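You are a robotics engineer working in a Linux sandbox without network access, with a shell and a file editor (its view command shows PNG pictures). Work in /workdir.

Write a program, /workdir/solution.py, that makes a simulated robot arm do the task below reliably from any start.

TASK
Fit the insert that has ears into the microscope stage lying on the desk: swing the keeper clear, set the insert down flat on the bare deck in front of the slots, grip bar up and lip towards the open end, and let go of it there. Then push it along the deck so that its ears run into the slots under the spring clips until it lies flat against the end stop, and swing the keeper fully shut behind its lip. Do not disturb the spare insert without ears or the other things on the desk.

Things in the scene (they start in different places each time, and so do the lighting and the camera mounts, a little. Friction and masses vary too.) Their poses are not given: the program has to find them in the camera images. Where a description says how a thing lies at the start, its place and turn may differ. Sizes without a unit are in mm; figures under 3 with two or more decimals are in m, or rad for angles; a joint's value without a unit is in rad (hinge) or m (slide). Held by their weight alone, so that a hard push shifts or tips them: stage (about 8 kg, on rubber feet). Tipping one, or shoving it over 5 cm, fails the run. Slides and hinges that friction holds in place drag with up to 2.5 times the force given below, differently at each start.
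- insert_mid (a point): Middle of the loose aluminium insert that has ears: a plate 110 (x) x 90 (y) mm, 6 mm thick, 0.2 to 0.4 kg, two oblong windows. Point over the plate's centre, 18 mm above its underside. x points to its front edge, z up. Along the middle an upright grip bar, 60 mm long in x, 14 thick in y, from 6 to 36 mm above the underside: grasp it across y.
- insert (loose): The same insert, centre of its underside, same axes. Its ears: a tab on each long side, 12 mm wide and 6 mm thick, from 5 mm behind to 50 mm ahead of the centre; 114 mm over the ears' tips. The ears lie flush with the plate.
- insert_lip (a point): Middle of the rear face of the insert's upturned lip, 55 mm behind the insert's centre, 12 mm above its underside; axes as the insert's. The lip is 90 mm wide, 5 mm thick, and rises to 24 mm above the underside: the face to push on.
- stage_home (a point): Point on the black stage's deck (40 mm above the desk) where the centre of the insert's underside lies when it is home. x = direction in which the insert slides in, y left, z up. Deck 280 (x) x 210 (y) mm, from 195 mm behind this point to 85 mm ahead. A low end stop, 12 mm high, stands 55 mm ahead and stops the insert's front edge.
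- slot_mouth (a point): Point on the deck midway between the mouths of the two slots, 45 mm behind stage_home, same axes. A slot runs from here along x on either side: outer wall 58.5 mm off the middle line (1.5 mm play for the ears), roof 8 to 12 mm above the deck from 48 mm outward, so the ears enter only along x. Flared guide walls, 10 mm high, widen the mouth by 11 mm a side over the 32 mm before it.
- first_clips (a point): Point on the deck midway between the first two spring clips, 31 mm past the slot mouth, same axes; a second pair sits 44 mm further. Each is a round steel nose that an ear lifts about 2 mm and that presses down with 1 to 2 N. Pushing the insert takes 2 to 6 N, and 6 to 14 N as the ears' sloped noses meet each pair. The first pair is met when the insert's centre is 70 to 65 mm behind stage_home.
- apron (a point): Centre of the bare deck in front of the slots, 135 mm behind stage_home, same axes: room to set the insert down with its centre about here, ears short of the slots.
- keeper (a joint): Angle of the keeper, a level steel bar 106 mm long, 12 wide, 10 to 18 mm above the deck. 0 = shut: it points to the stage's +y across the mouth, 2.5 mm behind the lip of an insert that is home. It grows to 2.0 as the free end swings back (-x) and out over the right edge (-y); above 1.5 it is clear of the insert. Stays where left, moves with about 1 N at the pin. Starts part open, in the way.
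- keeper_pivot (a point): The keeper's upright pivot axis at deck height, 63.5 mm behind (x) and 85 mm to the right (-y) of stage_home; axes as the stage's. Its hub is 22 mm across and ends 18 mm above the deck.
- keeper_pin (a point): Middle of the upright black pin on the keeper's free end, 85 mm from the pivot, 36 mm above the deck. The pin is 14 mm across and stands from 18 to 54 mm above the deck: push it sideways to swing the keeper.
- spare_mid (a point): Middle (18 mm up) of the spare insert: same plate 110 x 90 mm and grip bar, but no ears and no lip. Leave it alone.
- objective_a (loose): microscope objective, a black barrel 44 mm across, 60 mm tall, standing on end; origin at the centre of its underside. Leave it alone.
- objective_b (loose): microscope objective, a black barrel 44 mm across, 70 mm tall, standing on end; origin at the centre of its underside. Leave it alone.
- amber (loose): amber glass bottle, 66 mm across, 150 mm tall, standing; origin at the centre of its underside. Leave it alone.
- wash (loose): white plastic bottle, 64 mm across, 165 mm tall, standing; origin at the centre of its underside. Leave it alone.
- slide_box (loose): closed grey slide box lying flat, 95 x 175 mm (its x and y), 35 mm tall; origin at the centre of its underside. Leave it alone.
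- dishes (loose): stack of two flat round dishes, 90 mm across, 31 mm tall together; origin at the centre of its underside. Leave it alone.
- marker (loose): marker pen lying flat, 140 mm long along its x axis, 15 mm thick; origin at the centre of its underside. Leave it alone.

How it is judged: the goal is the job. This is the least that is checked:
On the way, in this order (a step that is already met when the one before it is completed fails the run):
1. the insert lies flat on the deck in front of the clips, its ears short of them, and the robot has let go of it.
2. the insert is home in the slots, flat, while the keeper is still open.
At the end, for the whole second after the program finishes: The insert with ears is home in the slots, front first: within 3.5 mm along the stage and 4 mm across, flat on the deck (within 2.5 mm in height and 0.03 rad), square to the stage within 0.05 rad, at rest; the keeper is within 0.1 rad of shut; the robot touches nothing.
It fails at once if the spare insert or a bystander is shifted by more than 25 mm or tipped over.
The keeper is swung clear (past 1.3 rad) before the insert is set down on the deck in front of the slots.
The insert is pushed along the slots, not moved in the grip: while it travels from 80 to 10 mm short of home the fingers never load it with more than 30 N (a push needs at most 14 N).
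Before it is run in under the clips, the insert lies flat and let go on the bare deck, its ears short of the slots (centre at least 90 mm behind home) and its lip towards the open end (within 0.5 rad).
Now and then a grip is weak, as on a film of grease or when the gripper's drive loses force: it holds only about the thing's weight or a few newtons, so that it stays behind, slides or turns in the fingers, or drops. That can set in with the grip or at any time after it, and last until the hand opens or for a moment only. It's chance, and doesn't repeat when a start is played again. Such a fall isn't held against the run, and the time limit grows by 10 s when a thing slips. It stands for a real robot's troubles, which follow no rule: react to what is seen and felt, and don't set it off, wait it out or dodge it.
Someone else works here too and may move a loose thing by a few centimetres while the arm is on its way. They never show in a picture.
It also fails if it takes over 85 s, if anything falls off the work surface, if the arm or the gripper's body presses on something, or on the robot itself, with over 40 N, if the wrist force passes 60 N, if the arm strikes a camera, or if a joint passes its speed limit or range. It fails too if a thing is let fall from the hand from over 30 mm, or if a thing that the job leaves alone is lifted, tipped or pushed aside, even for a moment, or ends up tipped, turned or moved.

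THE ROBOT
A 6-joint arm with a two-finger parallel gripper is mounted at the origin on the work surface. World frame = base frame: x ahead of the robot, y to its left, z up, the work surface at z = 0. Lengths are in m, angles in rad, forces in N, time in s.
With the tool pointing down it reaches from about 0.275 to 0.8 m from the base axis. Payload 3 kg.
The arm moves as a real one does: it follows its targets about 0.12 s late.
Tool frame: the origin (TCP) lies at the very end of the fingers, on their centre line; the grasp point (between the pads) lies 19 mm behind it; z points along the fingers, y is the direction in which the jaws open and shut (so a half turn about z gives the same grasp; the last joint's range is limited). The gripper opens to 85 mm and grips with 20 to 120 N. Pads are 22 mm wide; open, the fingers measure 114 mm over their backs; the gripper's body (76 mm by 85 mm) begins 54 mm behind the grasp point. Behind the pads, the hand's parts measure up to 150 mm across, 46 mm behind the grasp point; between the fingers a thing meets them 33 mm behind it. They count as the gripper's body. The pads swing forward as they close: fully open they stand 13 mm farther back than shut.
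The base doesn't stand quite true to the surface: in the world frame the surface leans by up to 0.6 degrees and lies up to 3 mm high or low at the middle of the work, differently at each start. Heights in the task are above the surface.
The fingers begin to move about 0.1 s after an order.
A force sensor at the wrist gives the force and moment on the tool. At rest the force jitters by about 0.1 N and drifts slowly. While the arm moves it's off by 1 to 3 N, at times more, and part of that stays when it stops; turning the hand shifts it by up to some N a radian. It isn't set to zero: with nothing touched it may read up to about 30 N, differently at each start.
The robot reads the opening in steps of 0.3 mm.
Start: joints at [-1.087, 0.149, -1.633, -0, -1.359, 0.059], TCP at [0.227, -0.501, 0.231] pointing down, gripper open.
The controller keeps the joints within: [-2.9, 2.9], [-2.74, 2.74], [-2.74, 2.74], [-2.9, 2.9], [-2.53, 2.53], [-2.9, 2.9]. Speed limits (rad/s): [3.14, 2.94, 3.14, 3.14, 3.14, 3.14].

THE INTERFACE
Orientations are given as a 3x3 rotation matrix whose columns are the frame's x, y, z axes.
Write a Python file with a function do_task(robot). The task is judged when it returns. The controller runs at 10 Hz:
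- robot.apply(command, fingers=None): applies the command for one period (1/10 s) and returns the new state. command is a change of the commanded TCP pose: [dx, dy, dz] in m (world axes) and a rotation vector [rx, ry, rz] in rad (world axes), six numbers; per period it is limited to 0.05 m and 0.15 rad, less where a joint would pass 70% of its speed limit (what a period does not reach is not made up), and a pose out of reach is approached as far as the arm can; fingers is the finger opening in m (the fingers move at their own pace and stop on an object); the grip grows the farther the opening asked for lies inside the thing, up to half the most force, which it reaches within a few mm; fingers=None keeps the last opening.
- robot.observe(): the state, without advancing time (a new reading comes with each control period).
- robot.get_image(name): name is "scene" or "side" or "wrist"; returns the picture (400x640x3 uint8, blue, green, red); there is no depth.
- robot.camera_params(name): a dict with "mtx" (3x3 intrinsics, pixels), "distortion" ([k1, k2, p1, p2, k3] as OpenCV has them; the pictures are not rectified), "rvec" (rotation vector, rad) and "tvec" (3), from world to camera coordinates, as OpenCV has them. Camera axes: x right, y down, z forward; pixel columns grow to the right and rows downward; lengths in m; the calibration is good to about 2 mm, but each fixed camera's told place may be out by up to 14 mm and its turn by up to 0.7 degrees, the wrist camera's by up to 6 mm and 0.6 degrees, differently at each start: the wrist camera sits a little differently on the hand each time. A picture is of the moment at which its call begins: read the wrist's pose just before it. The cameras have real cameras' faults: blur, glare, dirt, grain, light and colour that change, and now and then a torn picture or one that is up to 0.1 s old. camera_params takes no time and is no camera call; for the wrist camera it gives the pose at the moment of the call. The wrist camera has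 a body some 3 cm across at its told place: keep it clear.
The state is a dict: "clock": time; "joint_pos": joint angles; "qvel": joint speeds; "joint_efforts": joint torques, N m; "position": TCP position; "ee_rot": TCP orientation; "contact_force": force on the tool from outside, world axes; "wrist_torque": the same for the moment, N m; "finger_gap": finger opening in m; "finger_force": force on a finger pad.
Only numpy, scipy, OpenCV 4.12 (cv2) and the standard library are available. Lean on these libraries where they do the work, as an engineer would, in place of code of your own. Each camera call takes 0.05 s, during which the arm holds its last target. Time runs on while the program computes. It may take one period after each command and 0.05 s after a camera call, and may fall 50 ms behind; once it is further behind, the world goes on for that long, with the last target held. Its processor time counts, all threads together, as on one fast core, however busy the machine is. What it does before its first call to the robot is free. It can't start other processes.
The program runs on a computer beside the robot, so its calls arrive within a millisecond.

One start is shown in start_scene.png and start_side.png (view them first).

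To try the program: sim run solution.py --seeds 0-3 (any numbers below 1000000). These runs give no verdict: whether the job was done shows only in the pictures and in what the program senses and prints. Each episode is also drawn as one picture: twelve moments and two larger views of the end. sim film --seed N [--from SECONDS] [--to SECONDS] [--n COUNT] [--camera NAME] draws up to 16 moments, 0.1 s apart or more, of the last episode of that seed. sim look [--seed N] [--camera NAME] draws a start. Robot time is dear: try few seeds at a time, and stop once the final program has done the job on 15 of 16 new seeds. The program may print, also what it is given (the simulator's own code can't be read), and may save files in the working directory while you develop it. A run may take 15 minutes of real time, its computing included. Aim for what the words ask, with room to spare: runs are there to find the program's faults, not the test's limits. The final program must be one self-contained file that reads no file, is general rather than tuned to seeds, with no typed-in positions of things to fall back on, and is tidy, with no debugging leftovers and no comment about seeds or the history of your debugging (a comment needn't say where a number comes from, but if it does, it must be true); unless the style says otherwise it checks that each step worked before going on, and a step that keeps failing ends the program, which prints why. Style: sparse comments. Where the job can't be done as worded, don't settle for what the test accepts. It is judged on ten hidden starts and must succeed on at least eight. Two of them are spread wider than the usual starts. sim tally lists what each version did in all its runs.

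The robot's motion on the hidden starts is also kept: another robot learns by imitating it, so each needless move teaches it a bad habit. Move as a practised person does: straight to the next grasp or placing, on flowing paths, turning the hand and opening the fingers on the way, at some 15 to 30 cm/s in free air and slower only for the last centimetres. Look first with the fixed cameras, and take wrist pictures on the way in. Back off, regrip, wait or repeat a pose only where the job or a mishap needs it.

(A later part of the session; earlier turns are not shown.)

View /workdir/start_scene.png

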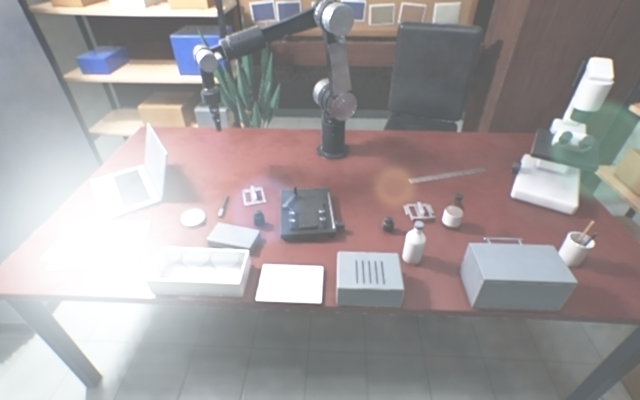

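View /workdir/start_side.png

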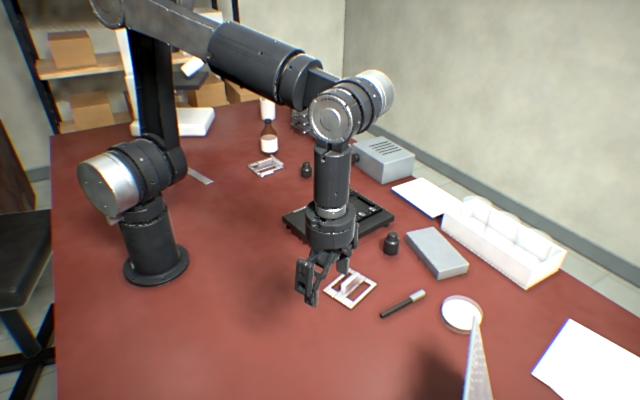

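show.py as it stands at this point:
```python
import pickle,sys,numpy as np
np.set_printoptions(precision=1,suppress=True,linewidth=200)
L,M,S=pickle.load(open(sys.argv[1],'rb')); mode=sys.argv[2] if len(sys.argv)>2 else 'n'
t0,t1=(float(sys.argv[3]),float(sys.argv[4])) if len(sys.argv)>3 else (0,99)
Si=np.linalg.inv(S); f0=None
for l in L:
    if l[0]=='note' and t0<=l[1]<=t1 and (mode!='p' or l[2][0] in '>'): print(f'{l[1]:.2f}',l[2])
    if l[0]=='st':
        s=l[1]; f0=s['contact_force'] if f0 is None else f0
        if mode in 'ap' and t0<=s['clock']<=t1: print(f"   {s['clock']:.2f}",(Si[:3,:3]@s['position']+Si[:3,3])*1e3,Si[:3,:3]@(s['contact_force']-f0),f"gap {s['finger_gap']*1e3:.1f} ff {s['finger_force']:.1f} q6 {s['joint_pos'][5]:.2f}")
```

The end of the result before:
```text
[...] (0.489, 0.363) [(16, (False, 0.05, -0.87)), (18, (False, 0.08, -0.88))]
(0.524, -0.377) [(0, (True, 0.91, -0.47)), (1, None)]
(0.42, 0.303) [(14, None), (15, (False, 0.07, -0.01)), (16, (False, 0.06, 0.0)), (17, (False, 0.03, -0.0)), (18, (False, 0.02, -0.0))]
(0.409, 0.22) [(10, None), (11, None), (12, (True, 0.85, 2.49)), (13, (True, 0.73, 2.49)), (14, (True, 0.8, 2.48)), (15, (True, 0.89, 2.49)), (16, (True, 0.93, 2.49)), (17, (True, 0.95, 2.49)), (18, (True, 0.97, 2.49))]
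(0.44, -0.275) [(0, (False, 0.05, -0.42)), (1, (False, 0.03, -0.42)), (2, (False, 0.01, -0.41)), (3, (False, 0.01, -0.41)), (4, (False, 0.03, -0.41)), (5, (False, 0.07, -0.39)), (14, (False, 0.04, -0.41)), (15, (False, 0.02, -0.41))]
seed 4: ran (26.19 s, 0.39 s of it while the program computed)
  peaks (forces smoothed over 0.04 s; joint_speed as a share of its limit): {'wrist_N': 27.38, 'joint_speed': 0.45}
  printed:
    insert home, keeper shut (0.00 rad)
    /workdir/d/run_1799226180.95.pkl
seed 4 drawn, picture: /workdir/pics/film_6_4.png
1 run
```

View /workdir/pics/film_6_4.png

```bash
cd /workdir; python3 show.py d/run_1799226180.95.pkl a
```

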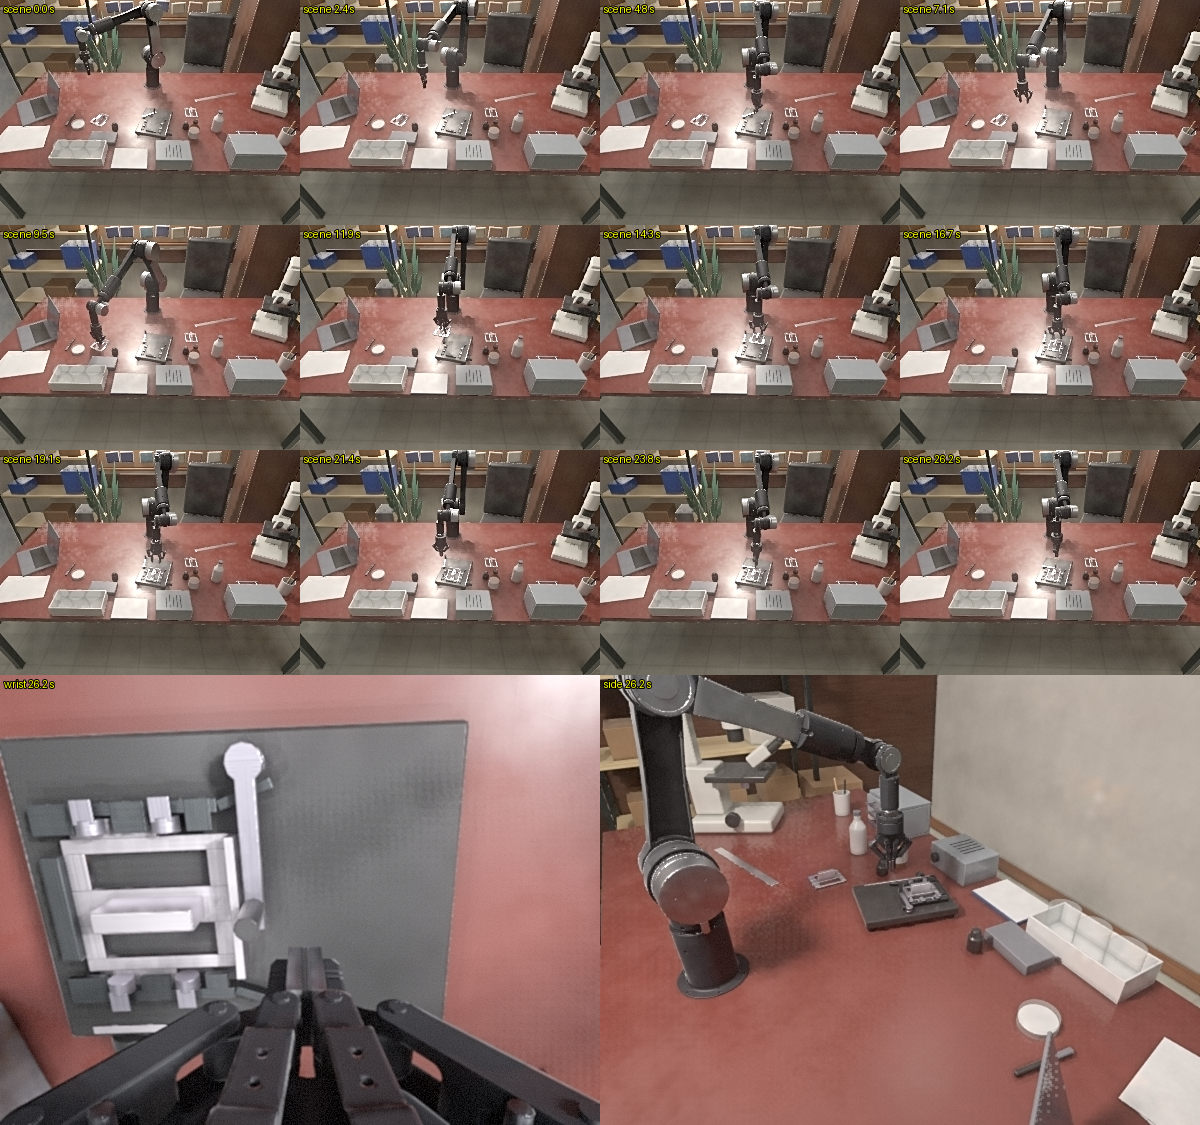

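```text
0.00 > survey
0.54 < survey None
0.54 > open_keeper
   0.64 [-269.7 -591.8  189.9] [0. 0. 0.] gap 85.3 ff 0.0 q6 0.06
0.69   stage 0 [0.595 0.01  0.04 ] yaw -0.240 tilt 0.000 0.58
0.69   insert 4 (1, '[ 0.524  -0.3764  0.0003] yaw -0.466 tilt 0.002', '[ 0.0229 -0.3922 -0.0397] yaw -0.226 tilt 0.002')
   0.79 [-269.  -585.9  190.3] [ 0.1 -0.5  1.1] gap 66.2 ff 0.0 q6 0.07
   0.89 [-265.5 -574.6  188.8] [0.9 0.5 0.5] gap 51.6 ff 0.0 q6 0.09
0.94   stage 0 [0.595 0.01  0.04 ] yaw -0.240 tilt 0.000 0.58
0.94   insert 4 (2, '[ 0.5244 -0.3762  0.0001] yaw -0.463 tilt 0.001', '[ 0.023  -0.3921 -0.0397] yaw -0.225 tilt 0.001')
   1.04 [-258.6 -550.2  187.1] [-0.4 -0.5  0.7] gap 28.1 ff 0.0 q6 0.13
   1.14 [-252.1 -529.5  185.4] [-0.6  0.6  0.8] gap 12.3 ff 0.0 q6 0.18
1.19   stage 0 [0.595 0.01  0.04 ] yaw -0.240 tilt 0.000 0.58
1.19   insert 4 (3, '[ 0.5245 -0.3772  0.0001] yaw -0.462 tilt 0.001', '[ 0.023  -0.3922 -0.0398] yaw -0.224 tilt 0.001')
   1.29 [-243.5 -497.   183.2] [-0.1  0.5  0.4] gap 0.0 ff 0.0 q6 0.24
   1.39 [-237.  -476.   181.4] [ 0.4  0.8 -1.5] gap 0.0 ff 0.0 q6 0.28
1.44   stage 0 [0.595 0.01  0.04 ] yaw -0.240 tilt 0.000 0.58
1.44   insert 4 (4, '[ 0.5251 -0.3776 -0.0001] yaw -0.460 tilt 0.001', '[ 0.0232 -0.3923 -0.0398] yaw -0.224 tilt 0.001')
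   1.54 [-228.6 -443.9  178.9] [ 0.  -1.3 -0.4] gap 0.0 ff 0.0 q6 0.35
   1.64 [-222.1 -422.7  177.2] [ 0.  -1.1  0.8] gap 0.0 ff 0.0 q6 0.40
1.69   stage 0 [0.595 0.01  0.04 ] yaw -0.240 tilt 0.000 0.58
1.69   insert 4 (5, '[ 0.5256 -0.378   0.    ] yaw -0.462 tilt 0.000', '[ 0.0234 -0.3925 -0.0398] yaw -0.224 tilt 0.001')
   1.79 [-213.6 -390.7  174.6] [0.7 0.  0.2] gap 0.0 ff 0.0 q6 0.47
   1.89 [-207.2 -369.5  172.9] [1.6 0.5 0.6] gap 0.0 ff 0.0 q6 0.53
1.94   stage 0 [0.595 0.01  0.04 ] yaw -0.240 tilt 0.000 0.58
1.94   insert 4 (5, '[ 0.5256 -0.378   0.    ] yaw -0.462 tilt 0.000', '[ 0.0234 -0.3925 -0.0398] yaw -0.224 tilt 0.001')
   2.04 [-198.7 -337.6  170.3] [-0.3 -0.6  1.2] gap 0.0 ff 0.0 q6 0.60
   2.14 [-192.3 -316.3  168.7] [-1.1  1.8  0.9] gap 0.0 ff 0.0 q6 0.66
2.19   stage 0 [0.595 0.01  0.04 ] yaw -0.240 tilt 0.000 0.58
2.19   insert 4 (5, '[ 0.5256 -0.378   0.    ] yaw -0.462 tilt 0.000', '[ 0.0234 -0.3925 -0.0398] yaw -0.224 tilt 0.001')
   2.29 [-183.7 -284.4  166. ] [-0.6  0.3  0.6] gap 0.0 ff 0.0 q6 0.74
   2.39 [-177.3 -263.1  165. ] [ 0.4 -0.5 -0.5] gap 0.0 ff 0.0 q6 0.79
2.44   stage 0 [0.595 0.01  0.04 ] yaw -0.240 tilt 0.000 0.58
2.44   insert 4 (5, '[ 0.5256 -0.378   0.    ] yaw -0.462 tilt 0.000', '[ 0.0234 -0.3925 -0.0398] yaw -0.224 tilt 0.001')
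   2.54 [-168.4 -231.3  164.9] [-0.9 -0.9  1.1] gap 0.0 ff 0.0 q6 0.87
   2.64 [-164.2 -209.7  161.8] [-0.  -0.3  2.5] gap 0.0 ff 0.0 q6 0.93
2.69   keeper 0.58 False
2.69   stage 1 [0.6175 0.0182 0.0397] yaw -0.221 tilt 0.001 0.58
2.69   insert 4 (5, '[ 0.5256 -0.378   0.    ] yaw -0.462 tilt 0.000', '[-0.0042 -0.4058 -0.0394] yaw -0.242 tilt 0.001')
   2.79 [-157.5 -178.1  156.9] [-1.  -0.9  0.3] gap 0.0 ff 0.0 q6 1.00
   2.89 [-150.8 -157.4  155.8] [-0.4  1.1  1.6] gap 0.0 ff 0.0 q6 1.05
2.94   keeper 0.58 False
2.94   stage 2 [0.6178 0.0186 0.0395] yaw -0.220 tilt 0.002 0.58
2.94   insert 4 (5, '[ 0.5256 -0.378   0.    ] yaw -0.462 tilt 0.000', '[-0.0051 -0.4063 -0.0388] yaw -0.244 tilt 0.000')
   3.04 [-140.6 -127.1  153.4] [ 0.  -0.8 -0.8] gap 0.0 ff 0.0 q6 1.11
   3.14 [-133.5 -107.5  152.2] [-0.8  1.3  1.6] gap 0.0 ff 0.0 q6 1.16
3.19   keeper 0.58 False
3.19   stage 3 [0.6178 0.0174 0.0395] yaw -0.218 tilt 0.003 0.58
3.19   insert 4 (5, '[ 0.5256 -0.378   0.    ] yaw -0.462 tilt 0.000', '[-0.0058 -0.4051 -0.0385] yaw -0.245 tilt 0.001')
   3.29 [-121.5  -78.5  150. ] [0.6 0.1 1. ] gap 0.0 ff 0.0 q6 1.21
   3.39 [-113.4  -59.4  148.8] [1.6 0.5 1. ] gap 0.0 ff 0.0 q6 1.25
3.44   keeper 0.58 False
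3.44   stage 4 [0.6181 0.0169 0.0394] yaw -0.218 tilt 0.002 0.58
3.44   insert 4 (5, '[ 0.5256 -0.378   0.    ] yaw -0.462 tilt 0.000', '[-0.0063 -0.4047 -0.0386] yaw -0.246 tilt 0.001')
   3.54 [-101.3  -31.2  146.2] [0.3 0.4 0.4] gap 0.0 ff 0.0 q6 1.29
   3.64 [-95.  -16.9 144.9] [-0.3  2.  -1.2] gap 0.0 ff 0.0 q6 1.31
3.69   keeper 0.74 True
3.69   stage 5 [0.6185 0.0166 0.039 ] yaw -0.219 tilt 0.002 0.74
   3.79 [-87.5  -1.3 142.6] [0.4 1.3 0.8] gap 0.0 ff 0.0 q6 1.33
   3.89 [-86.    2.9 139.3] [-0.6  0.5 -0.3] gap 0.0 ff 0.0 q6 1.33
3.94   keeper 0.76 True
3.94   stage 6 [0.6195 0.0168 0.0374] yaw -0.221 tilt 0.005 0.76
   4.04 [-83.3   5.  135.6] [0.3 0.  0.4] gap 0.0 ff 0.0 q6 1.32
   4.14 [-85.5   4.2 126.8] [ 0.4 -0.2  0.3] gap 0.0 ff 0.0 q6 1.30
4.19   keeper 0.74 True
4.19   stage 7 [0.6194 0.0163 0.0373] yaw -0.222 tilt 0.005 0.74
   4.29 [-91.    2.2 108.9] [ 0.1  0.  -1.3] gap 0.0 ff 0.0 q6 1.26
   4.39 [-92.1   1.4  98.4] [0.  0.1 0.4] gap 0.0 ff 0.0 q6 1.23
4.44   keeper 0.76 True
4.44   stage 8 [0.6195 0.0161 0.0373] yaw -0.223 tilt 0.006 0.76
   4.54 [-95.3   0.2  81. ] [-0.   0.9 -0.5] gap 0.0 ff 0.0 q6 1.21
   4.64 [-95.4   0.2  70.8] [1.2 0.1 0.4] gap 0.0 ff 0.0 q6 1.19
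4.69   keeper 0.76 True
4.69   stage 9 [0.6196 0.016  0.0373] yaw -0.223 tilt 0.006 0.76
4.69 > swing
   4.79 [-97.4  -0.6  53.7] [ 0.8 -0.8  1.7] gap 0.0 ff 0.0 q6 1.18
   4.89 [-99.8  -1.4  45.9] [1.2 1.5 0.9] gap 0.0 ff 0.0 q6 1.16
   4.99 [-105.9   -3.6   36.6] [ 0.7  0.3 -0.3] gap 0.0 ff 0.0 q6 1.12
   5.09 [-114.3   -7.9   29.8] [1.5 4.3 2.3] gap -0.0 ff 1.1 q6 1.05
   5.19 [-122.7  -14.6   28.8] [-0.6  3.5  1. ] gap -0.0 ff 1.3 q6 0.94
   5.29 [-130.7  -22.3   29. ] [-0.3  4.  -0.5] gap -0.0 ff 1.2 q6 0.82
   5.39 [-137.5  -30.7   29.2] [-1.7  3.1 -0.3] gap -0.0 ff 1.2 q6 0.68
   5.49 [-143.2  -39.9   29.3] [-0.6  3.3 -1.2] gap -0.0 ff 1.3 q6 0.54
   5.59 [-147.8  -49.7   29.5] [-1.1  4.5  0.4] gap -0.0 ff 1.3 q6 0.40
5.59 < swing True
   5.69 [-151.   -59.8   29.8] [-0.   2.1 -0.7] gap -0.0 ff 1.2 q6 0.26
   5.79 [-151.2  -67.8   32.6] [-0.4  2.3 -0.7] gap -0.0 ff 1.1 q6 0.15
   5.89 [-151.7  -73.7   39.3] [ 0.4  1.3 -1.7] gap -0.0 ff 1.0 q6 0.07
5.94   keeper 1.68 True
   6.04 [-155.6  -78.8   50.6] [ 1.   0.6 -1.4] gap -0.0 ff 0.1 q6 0.02
6.04 < open_keeper None
6.04 > grasp
6.04 > reach_insert
   6.14 [-155.4  -80.9   64.6] [ 0.5  1.  -1.3] gap 0.0 ff 0.0 q6 0.02
6.19   insert 4 (5, '[ 0.5256 -0.378   0.    ] yaw -0.462 tilt 0.000', '[-0.0058 -0.4039 -0.0388] yaw -0.241 tilt 0.006')
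   6.29 [-147.8  -88.    86. ] [-0.2  0.7  1.3] gap 20.8 ff 0.0 q6 0.01
   6.39 [-143.4  -99.    93.4] [1.  0.4 0.3] gap 35.7 ff 0.0 q6 0.00
6.44   insert 4 (5, '[ 0.5256 -0.378   0.    ] yaw -0.462 tilt 0.000', '[-0.0058 -0.4039 -0.0388] yaw -0.241 tilt 0.006')
   6.54 [-132.1 -120.7  103. ] [1.2 2.2 0.8] gap 44.0 ff 0.0 q6 -0.02
   6.64 [-123.7 -140.3  102.9] [0.5 0.5 0.8] gap 44.0 ff 0.0 q6 -0.03
6.69   insert 4 (5, '[ 0.5256 -0.378   0.    ] yaw -0.462 tilt 0.000', '[-0.0058 -0.4039 -0.0388] yaw -0.241 tilt 0.006')
   6.79 [-110.4 -170.4  101.7] [-0.5  1.3 -1.2] gap 44.0 ff 0.0 q6 -0.05
   6.89 [-101.8 -190.4  101.8] [0.7 2.2 0.9] gap 44.0 ff 0.0 q6 -0.07
6.94   insert 4 (5, '[ 0.5256 -0.378   0.    ] yaw -0.462 tilt 0.000', '[-0.0058 -0.4039 -0.0388] yaw -0.241 tilt 0.006')
   7.04 [ -88.1 -220.4  101.3] [0.5 0.9 0.6] gap 44.0 ff 0.0 q6 -0.08
   7.14 [ -79.8 -240.1  101. ] [ 1.   0.4 -0.2] gap 44.0 ff 0.0 q6 -0.09
7.19   insert 4 (6, '[ 0.5274 -0.3792  0.0037] yaw -0.463 tilt 0.003', '[-0.0054 -0.4041 -0.0384] yaw -0.241 tilt 0.006')
   7.29 [ -66.1 -270.1  100.2] [1.6 1.1 1.1] gap 44.0 ff 0.0 q6 -0.10
   7.39 [ -57.8 -289.7  100. ] [0.3 0.2 0.6] gap 44.0 ff 0.0 q6 -0.11
7.44   insert 4 (7, '[ 0.5269 -0.3797  0.007 ] yaw -0.468 tilt 0.002', '[-0.0051 -0.4043 -0.0378] yaw -0.241 tilt 0.006')
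   7.54 [ -43.9 -319.9   99.4] [0.8 1.  0.7] gap 44.0 ff 0.0 q6 -0.11
   7.64 [ -35.4 -339.5   99.7] [-0.6  2.6  1.5] gap 44.0 ff 0.0 q6 -0.11
7.69   insert 4 (8, '[ 0.5268 -0.3805  0.0087] yaw -0.467 tilt 0.001', '[-0.0049 -0.4046 -0.037 ] yaw -0.241 tilt 0.006')
7.69 < reach_insert None
   7.79 [ -21.5 -369.4   99.1] [1.9 0.  0.6] gap 44.0 ff 0.0 q6 -0.11
   7.89 [ -15.2 -384.2   95.8] [1.8 0.9 1. ] gap 44.0 ff 0.0 q6 -0.11
7.94   insert 4 (9, '[ 0.5258 -0.3815  0.0053] yaw -0.460 tilt 0.001', '[-0.0047 -0.4051 -0.0366] yaw -0.241 tilt 0.006')
   8.04 [ -10.  -399.7   84.7] [0.4 0.3 1. ] gap 44.0 ff 0.0 q6 -0.11
   8.14 [  -7.2 -404.3   73.3] [ 0.3 -1.1  1.4] gap 44.0 ff 0.0 q6 -0.11
8.19   insert 4 (10, '[ 0.5251 -0.3817  0.0018] yaw -0.460 tilt 0.002', '[-0.0045 -0.406  -0.0368] yaw -0.240 tilt 0.006')
   8.29 [  -2.4 -406.9   54.6] [0.7 0.5 1.5] gap 44.0 ff 0.0 q6 -0.11
   8.39 [  -2.7 -406.7   40.1] [-1.   0.5  0.6] gap 44.0 ff 0.0 q6 -0.11
8.44   insert 4 (11, '[ 0.5249 -0.3817  0.0019] yaw -0.461 tilt 0.002', '[-0.0044 -0.4068 -0.0369] yaw -0.239 tilt 0.005')
   8.54 [  -4.7 -405.9   17.7] [-1.1  0.2 -0.1] gap 44.0 ff 0.0 q6 -0.11
   8.64 [  -3.9 -406.1    7.3] [ 1.2 -0.2  0.3] gap 44.0 ff 0.0 q6 -0.11
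8.69   insert 4 (12, '[ 0.5252 -0.3818  0.0015] yaw -0.459 tilt 0.001', '[-0.0043 -0.4074 -0.0371] yaw -0.238 tilt 0.005')
   8.79 [  -4.7 -406.6   -8.2] [0.3 0.5 0.5] gap 44.0 ff 0.0 q6 -0.11
   8.89 [  -4.4 -406.9  -13.8] [0.8 0.8 1. ] gap 44.0 ff 0.0 q6 -0.11
   8.99 [  -4.2 -407.1  -18.8] [0.6 0.4 0.1] gap 44.0 ff 0.0 q6 -0.11
   9.09 [  -4.4 -407.1  -22. ] [ 0.6 -0.1  0.8] gap 44.0 ff 0.0 q6 -0.11
   9.19 [  -4.4 -407.1  -22.6] [0.5 0.2 0.9] gap 30.8 ff 0.0 q6 -0.11
   9.29 [  -4.4 -407.2  -22.5] [-1.6 -6.6  3.2] gap 15.8 ff 2.0 q6 -0.11
   9.39 [  -4.2 -407.1  -22.4] [ 0.5  2.6 15. ] gap 12.9 ff 63.9 q6 -0.11
   9.49 [  -4.2 -407.2  -22.4] [ 0.4  2.7 15. ] gap 12.9 ff 63.9 q6 -0.11
9.49 < grasp True
9.49 > set_down
   9.59 [  -4.2 -407.2  -22.4] [ 0.3  2.6 14.9] gap 12.9 ff 63.9 q6 -0.11
9.64   held [ 0.0005 -0.0001 -0.0152] yaw 0.005 tilt 0.023
   9.74 [  -4.5 -407.1  -22.3] [ 0.6 -0.3 -0.2] gap 12.9 ff 61.9 q6 -0.11
   9.84 [  -7.3 -406.   -17.5] [ 0.8  0.1 -2.7] gap 12.9 ff 61.6 q6 -0.11
9.89   held [ 0.0006 -0.     -0.0152] yaw 0.006 tilt 0.022
   9.99 [  -8.1 -405.9    1.9] [ 0.1 -0.5 -1.9] gap 12.9 ff 61.6 q6 -0.11
   10.09 [  -6.7 -406.5   19.5] [-0.6 -0.3 -3.5] gap 12.9 ff 61.6 q6 -0.11
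10.14   held [ 0.0005 -0.0001 -0.0154] yaw 0.005 tilt 0.021
   10.24 [  -4.7 -407.4   45.8] [ 1.4  1.  -2.1] gap 12.9 ff 61.6 q6 -0.11
   10.34 [  -6.3 -405.9   58.4] [ 0.5 -1.5 -2.8] gap 12.9 ff 61.6 q6 -0.11
10.39   held [ 0.0005 -0.0001 -0.0154] yaw 0.005 tilt 0.020
   10.49 [  -9.3 -391.9   73.7] [ 0.1 -1.6 -1.6] gap 12.9 ff 61.7 q6 -0.10
   10.59 [ -15.4 -374.5   75.8] [ 0.4 -1.6 -3.1] gap 12.9 ff 61.6 q6 -0.09
10.64   held [ 0.0005 -0.     -0.0153] yaw 0.006 tilt 0.024
   10.74 [ -26.9 -343.6   78.2] [ 0.3 -2.4 -2.4] gap 12.9 ff 61.6 q6 -0.06
   10.84 [ -32.  -323.3   78.7] [ 1.  -1.3 -2.6] gap 12.9 ff 61.6 q6 -0.04
10.89   held [ 0.0005 -0.     -0.0153] yaw 0.007 tilt 0.026
   10.99 [ -41.9 -292.4   80.4] [ 0.6  0.7 -2.3] gap 12.9 ff 61.6 q6 -0.01
   11.09 [ -47.  -272.1   81. ] [ 1.  -0.3 -1.2] gap 12.9 ff 61.6 q6 0.01
11.14   held [ 0.0005 -0.     -0.0153] yaw 0.007 tilt 0.027
   11.24 [ -56.9 -241.4   82.5] [-0.4 -1.1 -1.6] gap 12.9 ff 61.6 q6 0.04
   11.34 [ -62.4 -221.    83.2] [-0.7 -0.7 -2.7] gap 12.9 ff 61.6 q6 0.07
11.39   held [ 0.0005 -0.     -0.0152] yaw 0.007 tilt 0.027
   11.49 [ -72.2 -190.4   84.8] [ 1.6 -0.  -2.9] gap 12.9 ff 61.6 q6 0.11
   11.59 [ -77.9 -170.    85.6] [ 0.7 -0.2 -2.4] gap 12.9 ff 61.6 q6 0.14
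11.64   held [ 0.0005 -0.0001 -0.0154] yaw 0.008 tilt 0.026
   11.74 [ -87.7 -139.5   87.1] [ 0.5  0.2 -2. ] gap 12.9 ff 61.6 q6 0.18
   11.84 [ -93.6 -119.1   88. ] [ 0.4 -1.6 -2. ] gap 12.9 ff 61.6 q6 0.21
11.89   held [ 0.0005 -0.0001 -0.0151] yaw 0.006 tilt 0.025
   11.99 [-102.9  -88.5   89.6] [ 1.7 -1.2 -1.1] gap 12.9 ff 61.6 q6 0.25
   12.09 [-108.6  -68.    90.5] [ 1.4 -0.7 -1.1] gap 12.9 ff 61.6 q6 0.28
12.14   held [ 0.0005 -0.0001 -0.0151] yaw 0.007 tilt 0.025
   12.24 [-117.5  -37.9   91.7] [ 0.9  1.2 -2. ] gap 12.9 ff 61.6 q6 0.33
   12.34 [-123.1  -22.7   90.1] [ 0.6  0.4 -0.5] gap 12.9 ff 61.6 q6 0.35
12.39   held [ 0.0005 -0.0001 -0.015 ] yaw 0.006 tilt 0.027
   12.49 [-127.1   -5.8   86. ] [ 0.4 -0.6 -1.4] gap 12.9 ff 61.7 q6 0.38
   12.59 [-128.4   -0.7   77.2] [ 0.4  1.9 -1.3] gap 12.9 ff 61.7 q6 0.38
12.64   held [ 0.0006 -0.0001 -0.0148] yaw 0.007 tilt 0.027
   12.74 [-130.7   -0.    57.9] [-0.9  0.4 -2.2] gap 12.9 ff 61.6 q6 0.39
   12.84 [-130.5    0.1   48.5] [ 0.8  0.4 -1.7] gap 12.9 ff 61.6 q6 0.39
   12.94 [-130.4    0.2   39. ] [ 0.2 -0.6 -2.4] gap 12.9 ff 61.6 q6 0.39
   13.04 [-130.8    0.    31.5] [ 0.7  0.1 -2.2] gap 12.9 ff 61.6 q6 0.39
   13.14 [-130.8    0.    27.2] [ 0.5  0.4 -2.1] gap 12.9 ff 61.6 q6 0.39
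   13.24 [-130.5    0.1   24.6] [ 0.4  0.7 -1.7] gap 12.9 ff 61.6 q6 0.39
   13.34 [-130.4    0.2   22.4] [-0.2  0.6 -1.2] gap 12.9 ff 61.6 q6 0.39
   13.44 [-130.5    0.2   20.7] [ 0.7  0.7 -1.4] gap 12.9 ff 61.6 q6 0.39
   13.54 [-130.4    0.2   19.3] [ 0.6  0.3 -2.1] gap 12.9 ff 61.6 q6 0.39
   13.64 [-130.4    0.2   18.3] [-5.   0.2 25.5] gap 12.9 ff 65.3 q6 0.39
   13.74 [-130.4    0.2   18.3] [-5.   0.3 28.4] gap 12.9 ff 65.8 q6 0.39
   13.84 [-130.3    0.2   18.1] [1.3 0.6 1.4] gap 26.1 ff 0.0 q6 0.39
13.84 < set_down True
13.84 > go_behind_lip
   13.94 [-130.3    0.2   18. ] [0.8 0.5 0.9] gap 41.0 ff 0.0 q6 0.39
   14.04 [-131.   -0.   19.] [0.9 1.4 0. ] gap 44.0 ff 0.0 q6 0.39
   14.14 [-134.9   -0.8   25.9] [1.3 1.1 0.1] gap 44.0 ff 0.0 q6 0.39
14.19   insert 4 (1, '[0.4933 0.0447 0.0412] yaw -0.223 tilt 0.001', '[-0.1295  0.0001  0.0034] yaw -0.000 tilt 0.004')
   14.29 [-141.2   -0.1   38.7] [ 0.6 -0.1 -0.4] gap 44.0 ff 0.0 q6 0.39
   14.39 [-149.2   -0.1   44.8] [1.4 0.  0.7] gap 44.0 ff 0.0 q6 0.40
14.44   insert 4 (2, '[0.4934 0.0449 0.041 ] yaw -0.223 tilt 0.001', '[-0.1295  0.0002  0.0033] yaw -0.000 tilt 0.005')
   14.54 [-162.9    0.    50.9] [ 0.6 -0.3  1.6] gap 44.0 ff 0.0 q6 0.41
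   14.64 [-173.9   -0.    50.7] [0.8 0.3 0.7] gap 44.0 ff 0.0 q6 0.42
14.69   insert 4 (3, '[0.4932 0.0453 0.0409] yaw -0.224 tilt 0.001', '[-0.1296  0.0003  0.0032] yaw -0.000 tilt 0.005')
14.69 < go_behind_lip True
14.69 > push_home
   14.79 [-190.8   -0.4   50.3] [ 0.8 -0.5  0.7] gap 44.0 ff 0.0 q6 0.43
   14.89 [-199.4   -0.6   48. ] [ 0.9  0.3 -0.6] gap 44.0 ff 0.0 q6 0.44
   14.99 [-206.    -0.3   42. ] [-0.3  0.2  0.8] gap 44.0 ff 0.0 q6 0.45
   15.09 [-208.7    0.3   34.9] [-0.3 -0.5  0. ] gap 44.0 ff 0.0 q6 0.45
   15.19 [-207.4    1.1   27.2] [0.8 0.2 0.1] gap 44.0 ff 0.0 q6 0.45
   15.29 [-207.     1.3   18. ] [0.7 0.3 1.3] gap 44.0 ff 0.0 q6 0.45
   15.39 [-207.     0.9   10.7] [ 0.2 -0.2  0.2] gap 44.0 ff 0.0 q6 0.44
   15.49 [-199.7    1.2   10.5] [0.2 0.6 0.3] gap 44.0 ff 0.0 q6 0.44
   15.59 [-189.9    1.4   12. ] [0.  0.5 0.3] gap 44.0 ff 0.2 q6 0.43
   15.69 [-180.5    0.9   12.6] [-0.9 -0.2  0.7] gap 44.0 ff 0.2 q6 0.42
   15.79 [-171.5    0.4   12.6] [-0.5 -0.2  0.2] gap 44.0 ff 0.2 q6 0.41
   15.89 [-162.7    0.4   12.6] [ 0.3 -0.5  0.2] gap 44.0 ff 0.2 q6 0.41
   15.99 [-155.5    0.    12.7] [-0.4 -0.3 -0.3] gap 44.0 ff 0.3 q6 0.40
   16.09 [-149.    -0.2   12.7] [-0.2 -0.4 -0.4] gap 44.0 ff 0.3 q6 0.39
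   16.19 [-143.    -0.3   12.7] [-1.1 -0.  -0.3] gap 44.0 ff 0.2 q6 0.39
   16.29 [-137.6   -0.4   12.7] [-0.8 -0.5 -0.3] gap 44.0 ff 0.3 q6 0.39
   16.39 [-132.3   -0.4   12.8] [-0.2  0.2  0.1] gap 44.0 ff 0.3 q6 0.38
   16.49 [-126.9   -0.4   12.8] [-0.4 -0.4  0.7] gap 44.0 ff 0.2 q6 0.38
   16.59 [-122.    -0.5   12.8] [-2.8 -0.9  3.1] gap 44.0 ff 2.0 q6 0.37
   16.69 [-116.4   -0.4   12.8] [-1.6 -0.3  1.8] gap 44.0 ff 1.4 q6 0.37
   16.79 [-110.8   -0.4   12.8] [-2.5 -0.1  2. ] gap 44.0 ff 1.4 q6 0.37
   16.89 [-105.3   -0.4   12.8] [-2.7  0.2  1.6] gap 44.0 ff 1.4 q6 0.36
   16.99 [-99.9  -0.4  12.8] [-2.5  0.2  1.6] gap 44.0 ff 1.3 q6 0.36
   17.09 [-94.4  -0.4  12.8] [-2.2  0.6  1.2] gap 44.0 ff 1.3 q6 0.35
   17.19 [-89.   -0.4  12.8] [-2.2  0.2  1.5] gap 44.0 ff 1.3 q6 0.35
   17.29 [-83.6  -0.4  12.8] [-2.5 -0.   1.5] gap 44.0 ff 1.3 q6 0.35
   17.39 [-79.4  -0.5  12.7] [-5.   0.4  5.5] gap 44.0 ff 3.0 q6 0.34
   17.49 [-76.1  -0.5  12.8] [-4.7  0.4  4.5] gap 44.0 ff 2.9 q6 0.34
   17.59 [-73.4  -0.5  12.7] [-3.2  0.5  3.1] gap 44.0 ff 1.9 q6 0.34
   17.69 [-71.6  -0.4  12.7] [-1.7  0.6  2. ] gap 44.0 ff 1.3 q6 0.34
   17.79 [-70.2  -0.4  12.7] [-1.6  0.5  1.3] gap 44.0 ff 1.2 q6 0.34
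   17.89 [-69.3  -0.5  12.8] [-2.3  0.8  1. ] gap 44.0 ff 1.3 q6 0.34
   17.99 [-67.9  -0.4  12.8] [-1.9  0.4  0.7] gap 44.0 ff 1.2 q6 0.34
   18.09 [-66.5  -0.4  12.8] [-1.5 -0.2  0.9] gap 44.0 ff 1.2 q6 0.34
   18.19 [-66.   -0.5  12.7] [-9.   2.1  6.3] gap 44.0 ff 4.9 q6 0.34
   18.29 [-66.   -0.5  12.7] [-16.6   2.5  11.9] gap 44.0 ff 8.6 q6 0.34
   18.39 [-66.   -0.5  12.6] [-16.9   3.4  12.8] gap 44.0 ff 9.0 q6 0.33
   18.49 [-66.2  -0.7  12.7] [-1.7  2.2  1.2] gap 44.0 ff 1.3 q6 0.33
   18.59 [-67.2  -1.1  14.1] [ 0.2 -0.  -0.3] gap 44.0 ff 0.0 q6 0.33
   18.69 [-68.3  -1.5  18.9] [-0.3  0.6  0.2] gap 44.0 ff 0.0 q6 0.34
18.74   insert 4 (0, '', '[-0.     -0.      0.0032] yaw 0.000 tilt 0.000')
   18.84 [-72.9  -3.2  30.8] [ 0.7  0.5 -0.6] gap 44.0 ff 0.0 q6 0.34
   18.94 [-77.2  -3.2  40.3] [ 0.9 -0.6  0.6] gap 44.0 ff 0.0 q6 0.34
18.99   insert 4 (0, '', '[-0.     -0.      0.0032] yaw 0.000 tilt 0.000')
   19.09 [-81.4  -1.4  54.3] [1.1 0.4 0.4] gap 44.0 ff 0.0 q6 0.35
   19.19 [-83.6  -0.9  59.4] [0.2 0.3 0.6] gap 44.0 ff 0.0 q6 0.35
19.24   insert 4 (0, '', '[-0.     -0.      0.0032] yaw 0.000 tilt 0.000')
   19.34 [-85.3  -0.4  64.2] [0.6 0.3 0.9] gap 44.0 ff 0.0 q6 0.35
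   19.44 [-85.4  -0.3  64.3] [0.3 0.1 0.5] gap 44.0 ff 0.0 q6 0.35
19.49   insert 4 (0, '', '[-0.     -0.      0.0032] yaw 0.000 tilt 0.000')
   19.59 [-85.6   0.1  64.3] [0.6 0.5 0.5] gap 44.0 ff 0.0 q6 0.35
   19.69 [-85.6   0.1  64.3] [0.5 0.3 0.5] gap 44.0 ff 0.0 q6 0.35
19.74   insert 4 (0, '', '[-0.     -0.      0.0032] yaw 0.000 tilt 0.000')
   19.84 [-85.6   0.1  64.3] [0.6 0.4 0.5] gap 44.0 ff 0.0 q6 0.35
   19.94 [-85.6   0.1  64.3] [0.6 0.4 0.6] gap 44.0 ff 0.0 q6 0.35
19.99   insert 4 (0, '', '[-0.     -0.      0.0032] yaw 0.000 tilt 0.000')
   20.09 [-85.8  -0.   64.1] [0.6 0.3 0.5] gap 44.0 ff 0.0 q6 0.35
20.09 < push_home None
20.09 > shut_keeper
   20.19 [-86.5  -0.2  63.5] [0.8 0.5 1. ] gap 44.0 ff 0.0 q6 0.35
   20.29 [-89.3  -1.4  62.3] [1.  0.8 0.8] gap 30.8 ff 0.0 q6 0.34
   20.39 [-93.3  -7.8  63. ] [1.7 1.2 0.3] gap 15.8 ff 0.0 q6 0.32
   20.49 [-98.3 -20.3  64.8] [ 0.1 -0.4  1.2] gap 1.2 ff 0.0 q6 0.29
   20.59 [-105.   -36.1   66.6] [ 1.1 -0.7  0.6] gap 0.0 ff 0.0 q6 0.26
   20.69 [-112.3  -52.4   68.2] [ 0.6 -0.1  0.9] gap 0.0 ff 0.0 q6 0.22
   20.79 [-119.3  -68.5   69.8] [-0.  -0.1  1.3] gap 0.0 ff 0.0 q6 0.18
   20.89 [-126.   -84.5   71.3] [0.7 0.1 0.2] gap 0.0 ff 0.0 q6 0.13
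   20.99 [-132.7 -100.1   72.6] [0.7 0.2 0.6] gap 0.0 ff 0.0 q6 0.09
   21.09 [-139.5 -113.    71.3] [0.2 0.1 1.2] gap 0.0 ff 0.0 q6 0.06
   21.19 [-143.6 -121.9   66. ] [0.5 0.4 0.2] gap 0.0 ff 0.0 q6 0.03
21.19 > swing
   21.29 [-143.5 -126.2   59.5] [ 0.4 -0.7  1.8] gap 0.0 ff 0.0 q6 0.02
   21.39 [-143.6 -126.3   49.9] [ 0.7 -0.8  0.8] gap 0.0 ff 0.0 q6 0.03
   21.49 [-145.3 -122.8   40.8] [-0.8  0.8  0.5] gap 0.0 ff 0.0 q6 0.07
   21.59 [-147.1 -115.2   36.2] [-1.1 -2.7  3.5] gap -0.0 ff 1.2 q6 0.15
   21.69 [-148.9 -105.2   35.3] [-1.4 -2.9  2.4] gap -0.0 ff 1.3 q6 0.26
   21.79 [-150.2  -94.7   35.2] [-2.1 -2.1  1.6] gap -0.0 ff 1.2 q6 0.40
   21.89 [-151.8  -84.7   33.9] [ 0.3 -1.9  2.1] gap -0.0 ff 1.0 q6 0.54
   21.99 [-152.8  -75.1   32.1] [-0.8 -1.7  3.8] gap -0.0 ff 1.1 q6 0.68
   22.09 [-150.5  -65.1   31.8] [-3.1 -0.3  1.5] gap -0.0 ff 1.3 q6 0.81
   22.19 [-146.6  -55.4   31.7] [-2.6  1.3  0.2] gap -0.0 ff 1.3 q6 0.95
   22.29 [-141.4  -46.1   31.7] [-2.6 -1.  -0.6] gap -0.0 ff 1.3 q6 1.08
   22.39 [-134.9  -37.3   31.8] [-1.4  1.4  0.7] gap -0.0 ff 1.3 q6 1.22
   22.49 [-128.2  -29.5   31.8] [-3.4  2.1  0.2] gap -0.0 ff 1.3 q6 1.35
   22.59 [-120.5  -22.5   31.9] [-2.9  1.8 -1.6] gap -0.0 ff 1.3 q6 1.47
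22.59 < swing True
   22.69 [-112.2  -16.5   31.9] [-2.3  1.4 -0.1] gap -0.0 ff 1.2 q6 1.59
   22.79 [-104.8  -12.    31.8] [-3.8  1.7  1.8] gap -0.0 ff 1.1 q6 1.69
   22.89 [-99.2  -9.2  31.8] [-1.4 -0.5  1.6] gap -0.0 ff 1.0 q6 1.76
   22.99 [-95.5  -7.7  31.8] [-2.2  0.4  1.9] gap -0.0 ff 1.0 q6 1.81
   23.09 [-93.7  -6.7  32. ] [-2.2 -1.2 -0.3] gap -0.0 ff 0.9 q6 1.83
   23.19 [-92.   -5.   32.9] [-2.2 -0.8 -0.7] gap -0.0 ff 0.9 q6 1.85
   23.29 [-89.9  -3.1  33.7] [-2.1 -0.4 -0.1] gap -0.0 ff 0.9 q6 1.87
   23.39 [-88.3  -1.8  34.1] [-1.8 -1.4 -0.3] gap -0.0 ff 0.9 q6 1.88
   23.49 [-86.8  -0.9  34.2] [-1.9 -1.2 -0.2] gap -0.0 ff 0.9 q6 1.90
   23.59 [-85.3  -0.2  34.3] [-2.  -1.1 -0.4] gap -0.0 ff 0.9 q6 1.92
   23.69 [-84.    0.3  34.4] [-4.1 -2.1  0.1] gap -0.0 ff 1.9 q6 1.93
   23.79 [-83.8   0.4  34.2] [-8.3 -1.2  4.1] gap -0.0 ff 4.1 q6 1.94
   23.89 [-83.7   0.5  34.2] [-11.5   0.    6.3] gap -0.0 ff 5.6 q6 1.95
   23.99 [-83.7   0.6  34.1] [-11.6  -1.2   6.3] gap -0.0 ff 5.5 q6 1.96
   24.09 [-84.2   1.   34.1] [-1.  -0.3  1. ] gap -0.0 ff 0.4 q6 1.96
   24.19 [-85.3   1.5  35.8] [0.4 0.9 0.3] gap 0.0 ff 0.0 q6 1.96
   24.29 [-87.    1.6  40.7] [0.2 0.4 0.1] gap 0.0 ff 0.0 q6 1.96
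   24.39 [-90.7   0.9  51. ] [-0.   0.9 -0.3] gap 0.0 ff 0.0 q6 1.96
   24.49 [-95.1  -0.1  64.7] [ 0.6  1.2 -0.4] gap 0.0 ff 0.0 q6 1.96
   24.59 [-97.7  -0.6  78.6] [-1.1  1.2 -0.3] gap 0.0 ff 0.0 q6 1.96
   24.69 [-96.4  -0.1  91.7] [0.2 2.  0.6] gap 0.0 ff 0.0 q6 1.96
   24.79 [-95.2   0.3  99.1] [0.2 0.9 1.4] gap 0.0 ff 0.0 q6 1.96
24.84   keeper 0.0 True
24.84 < shut_keeper None
```

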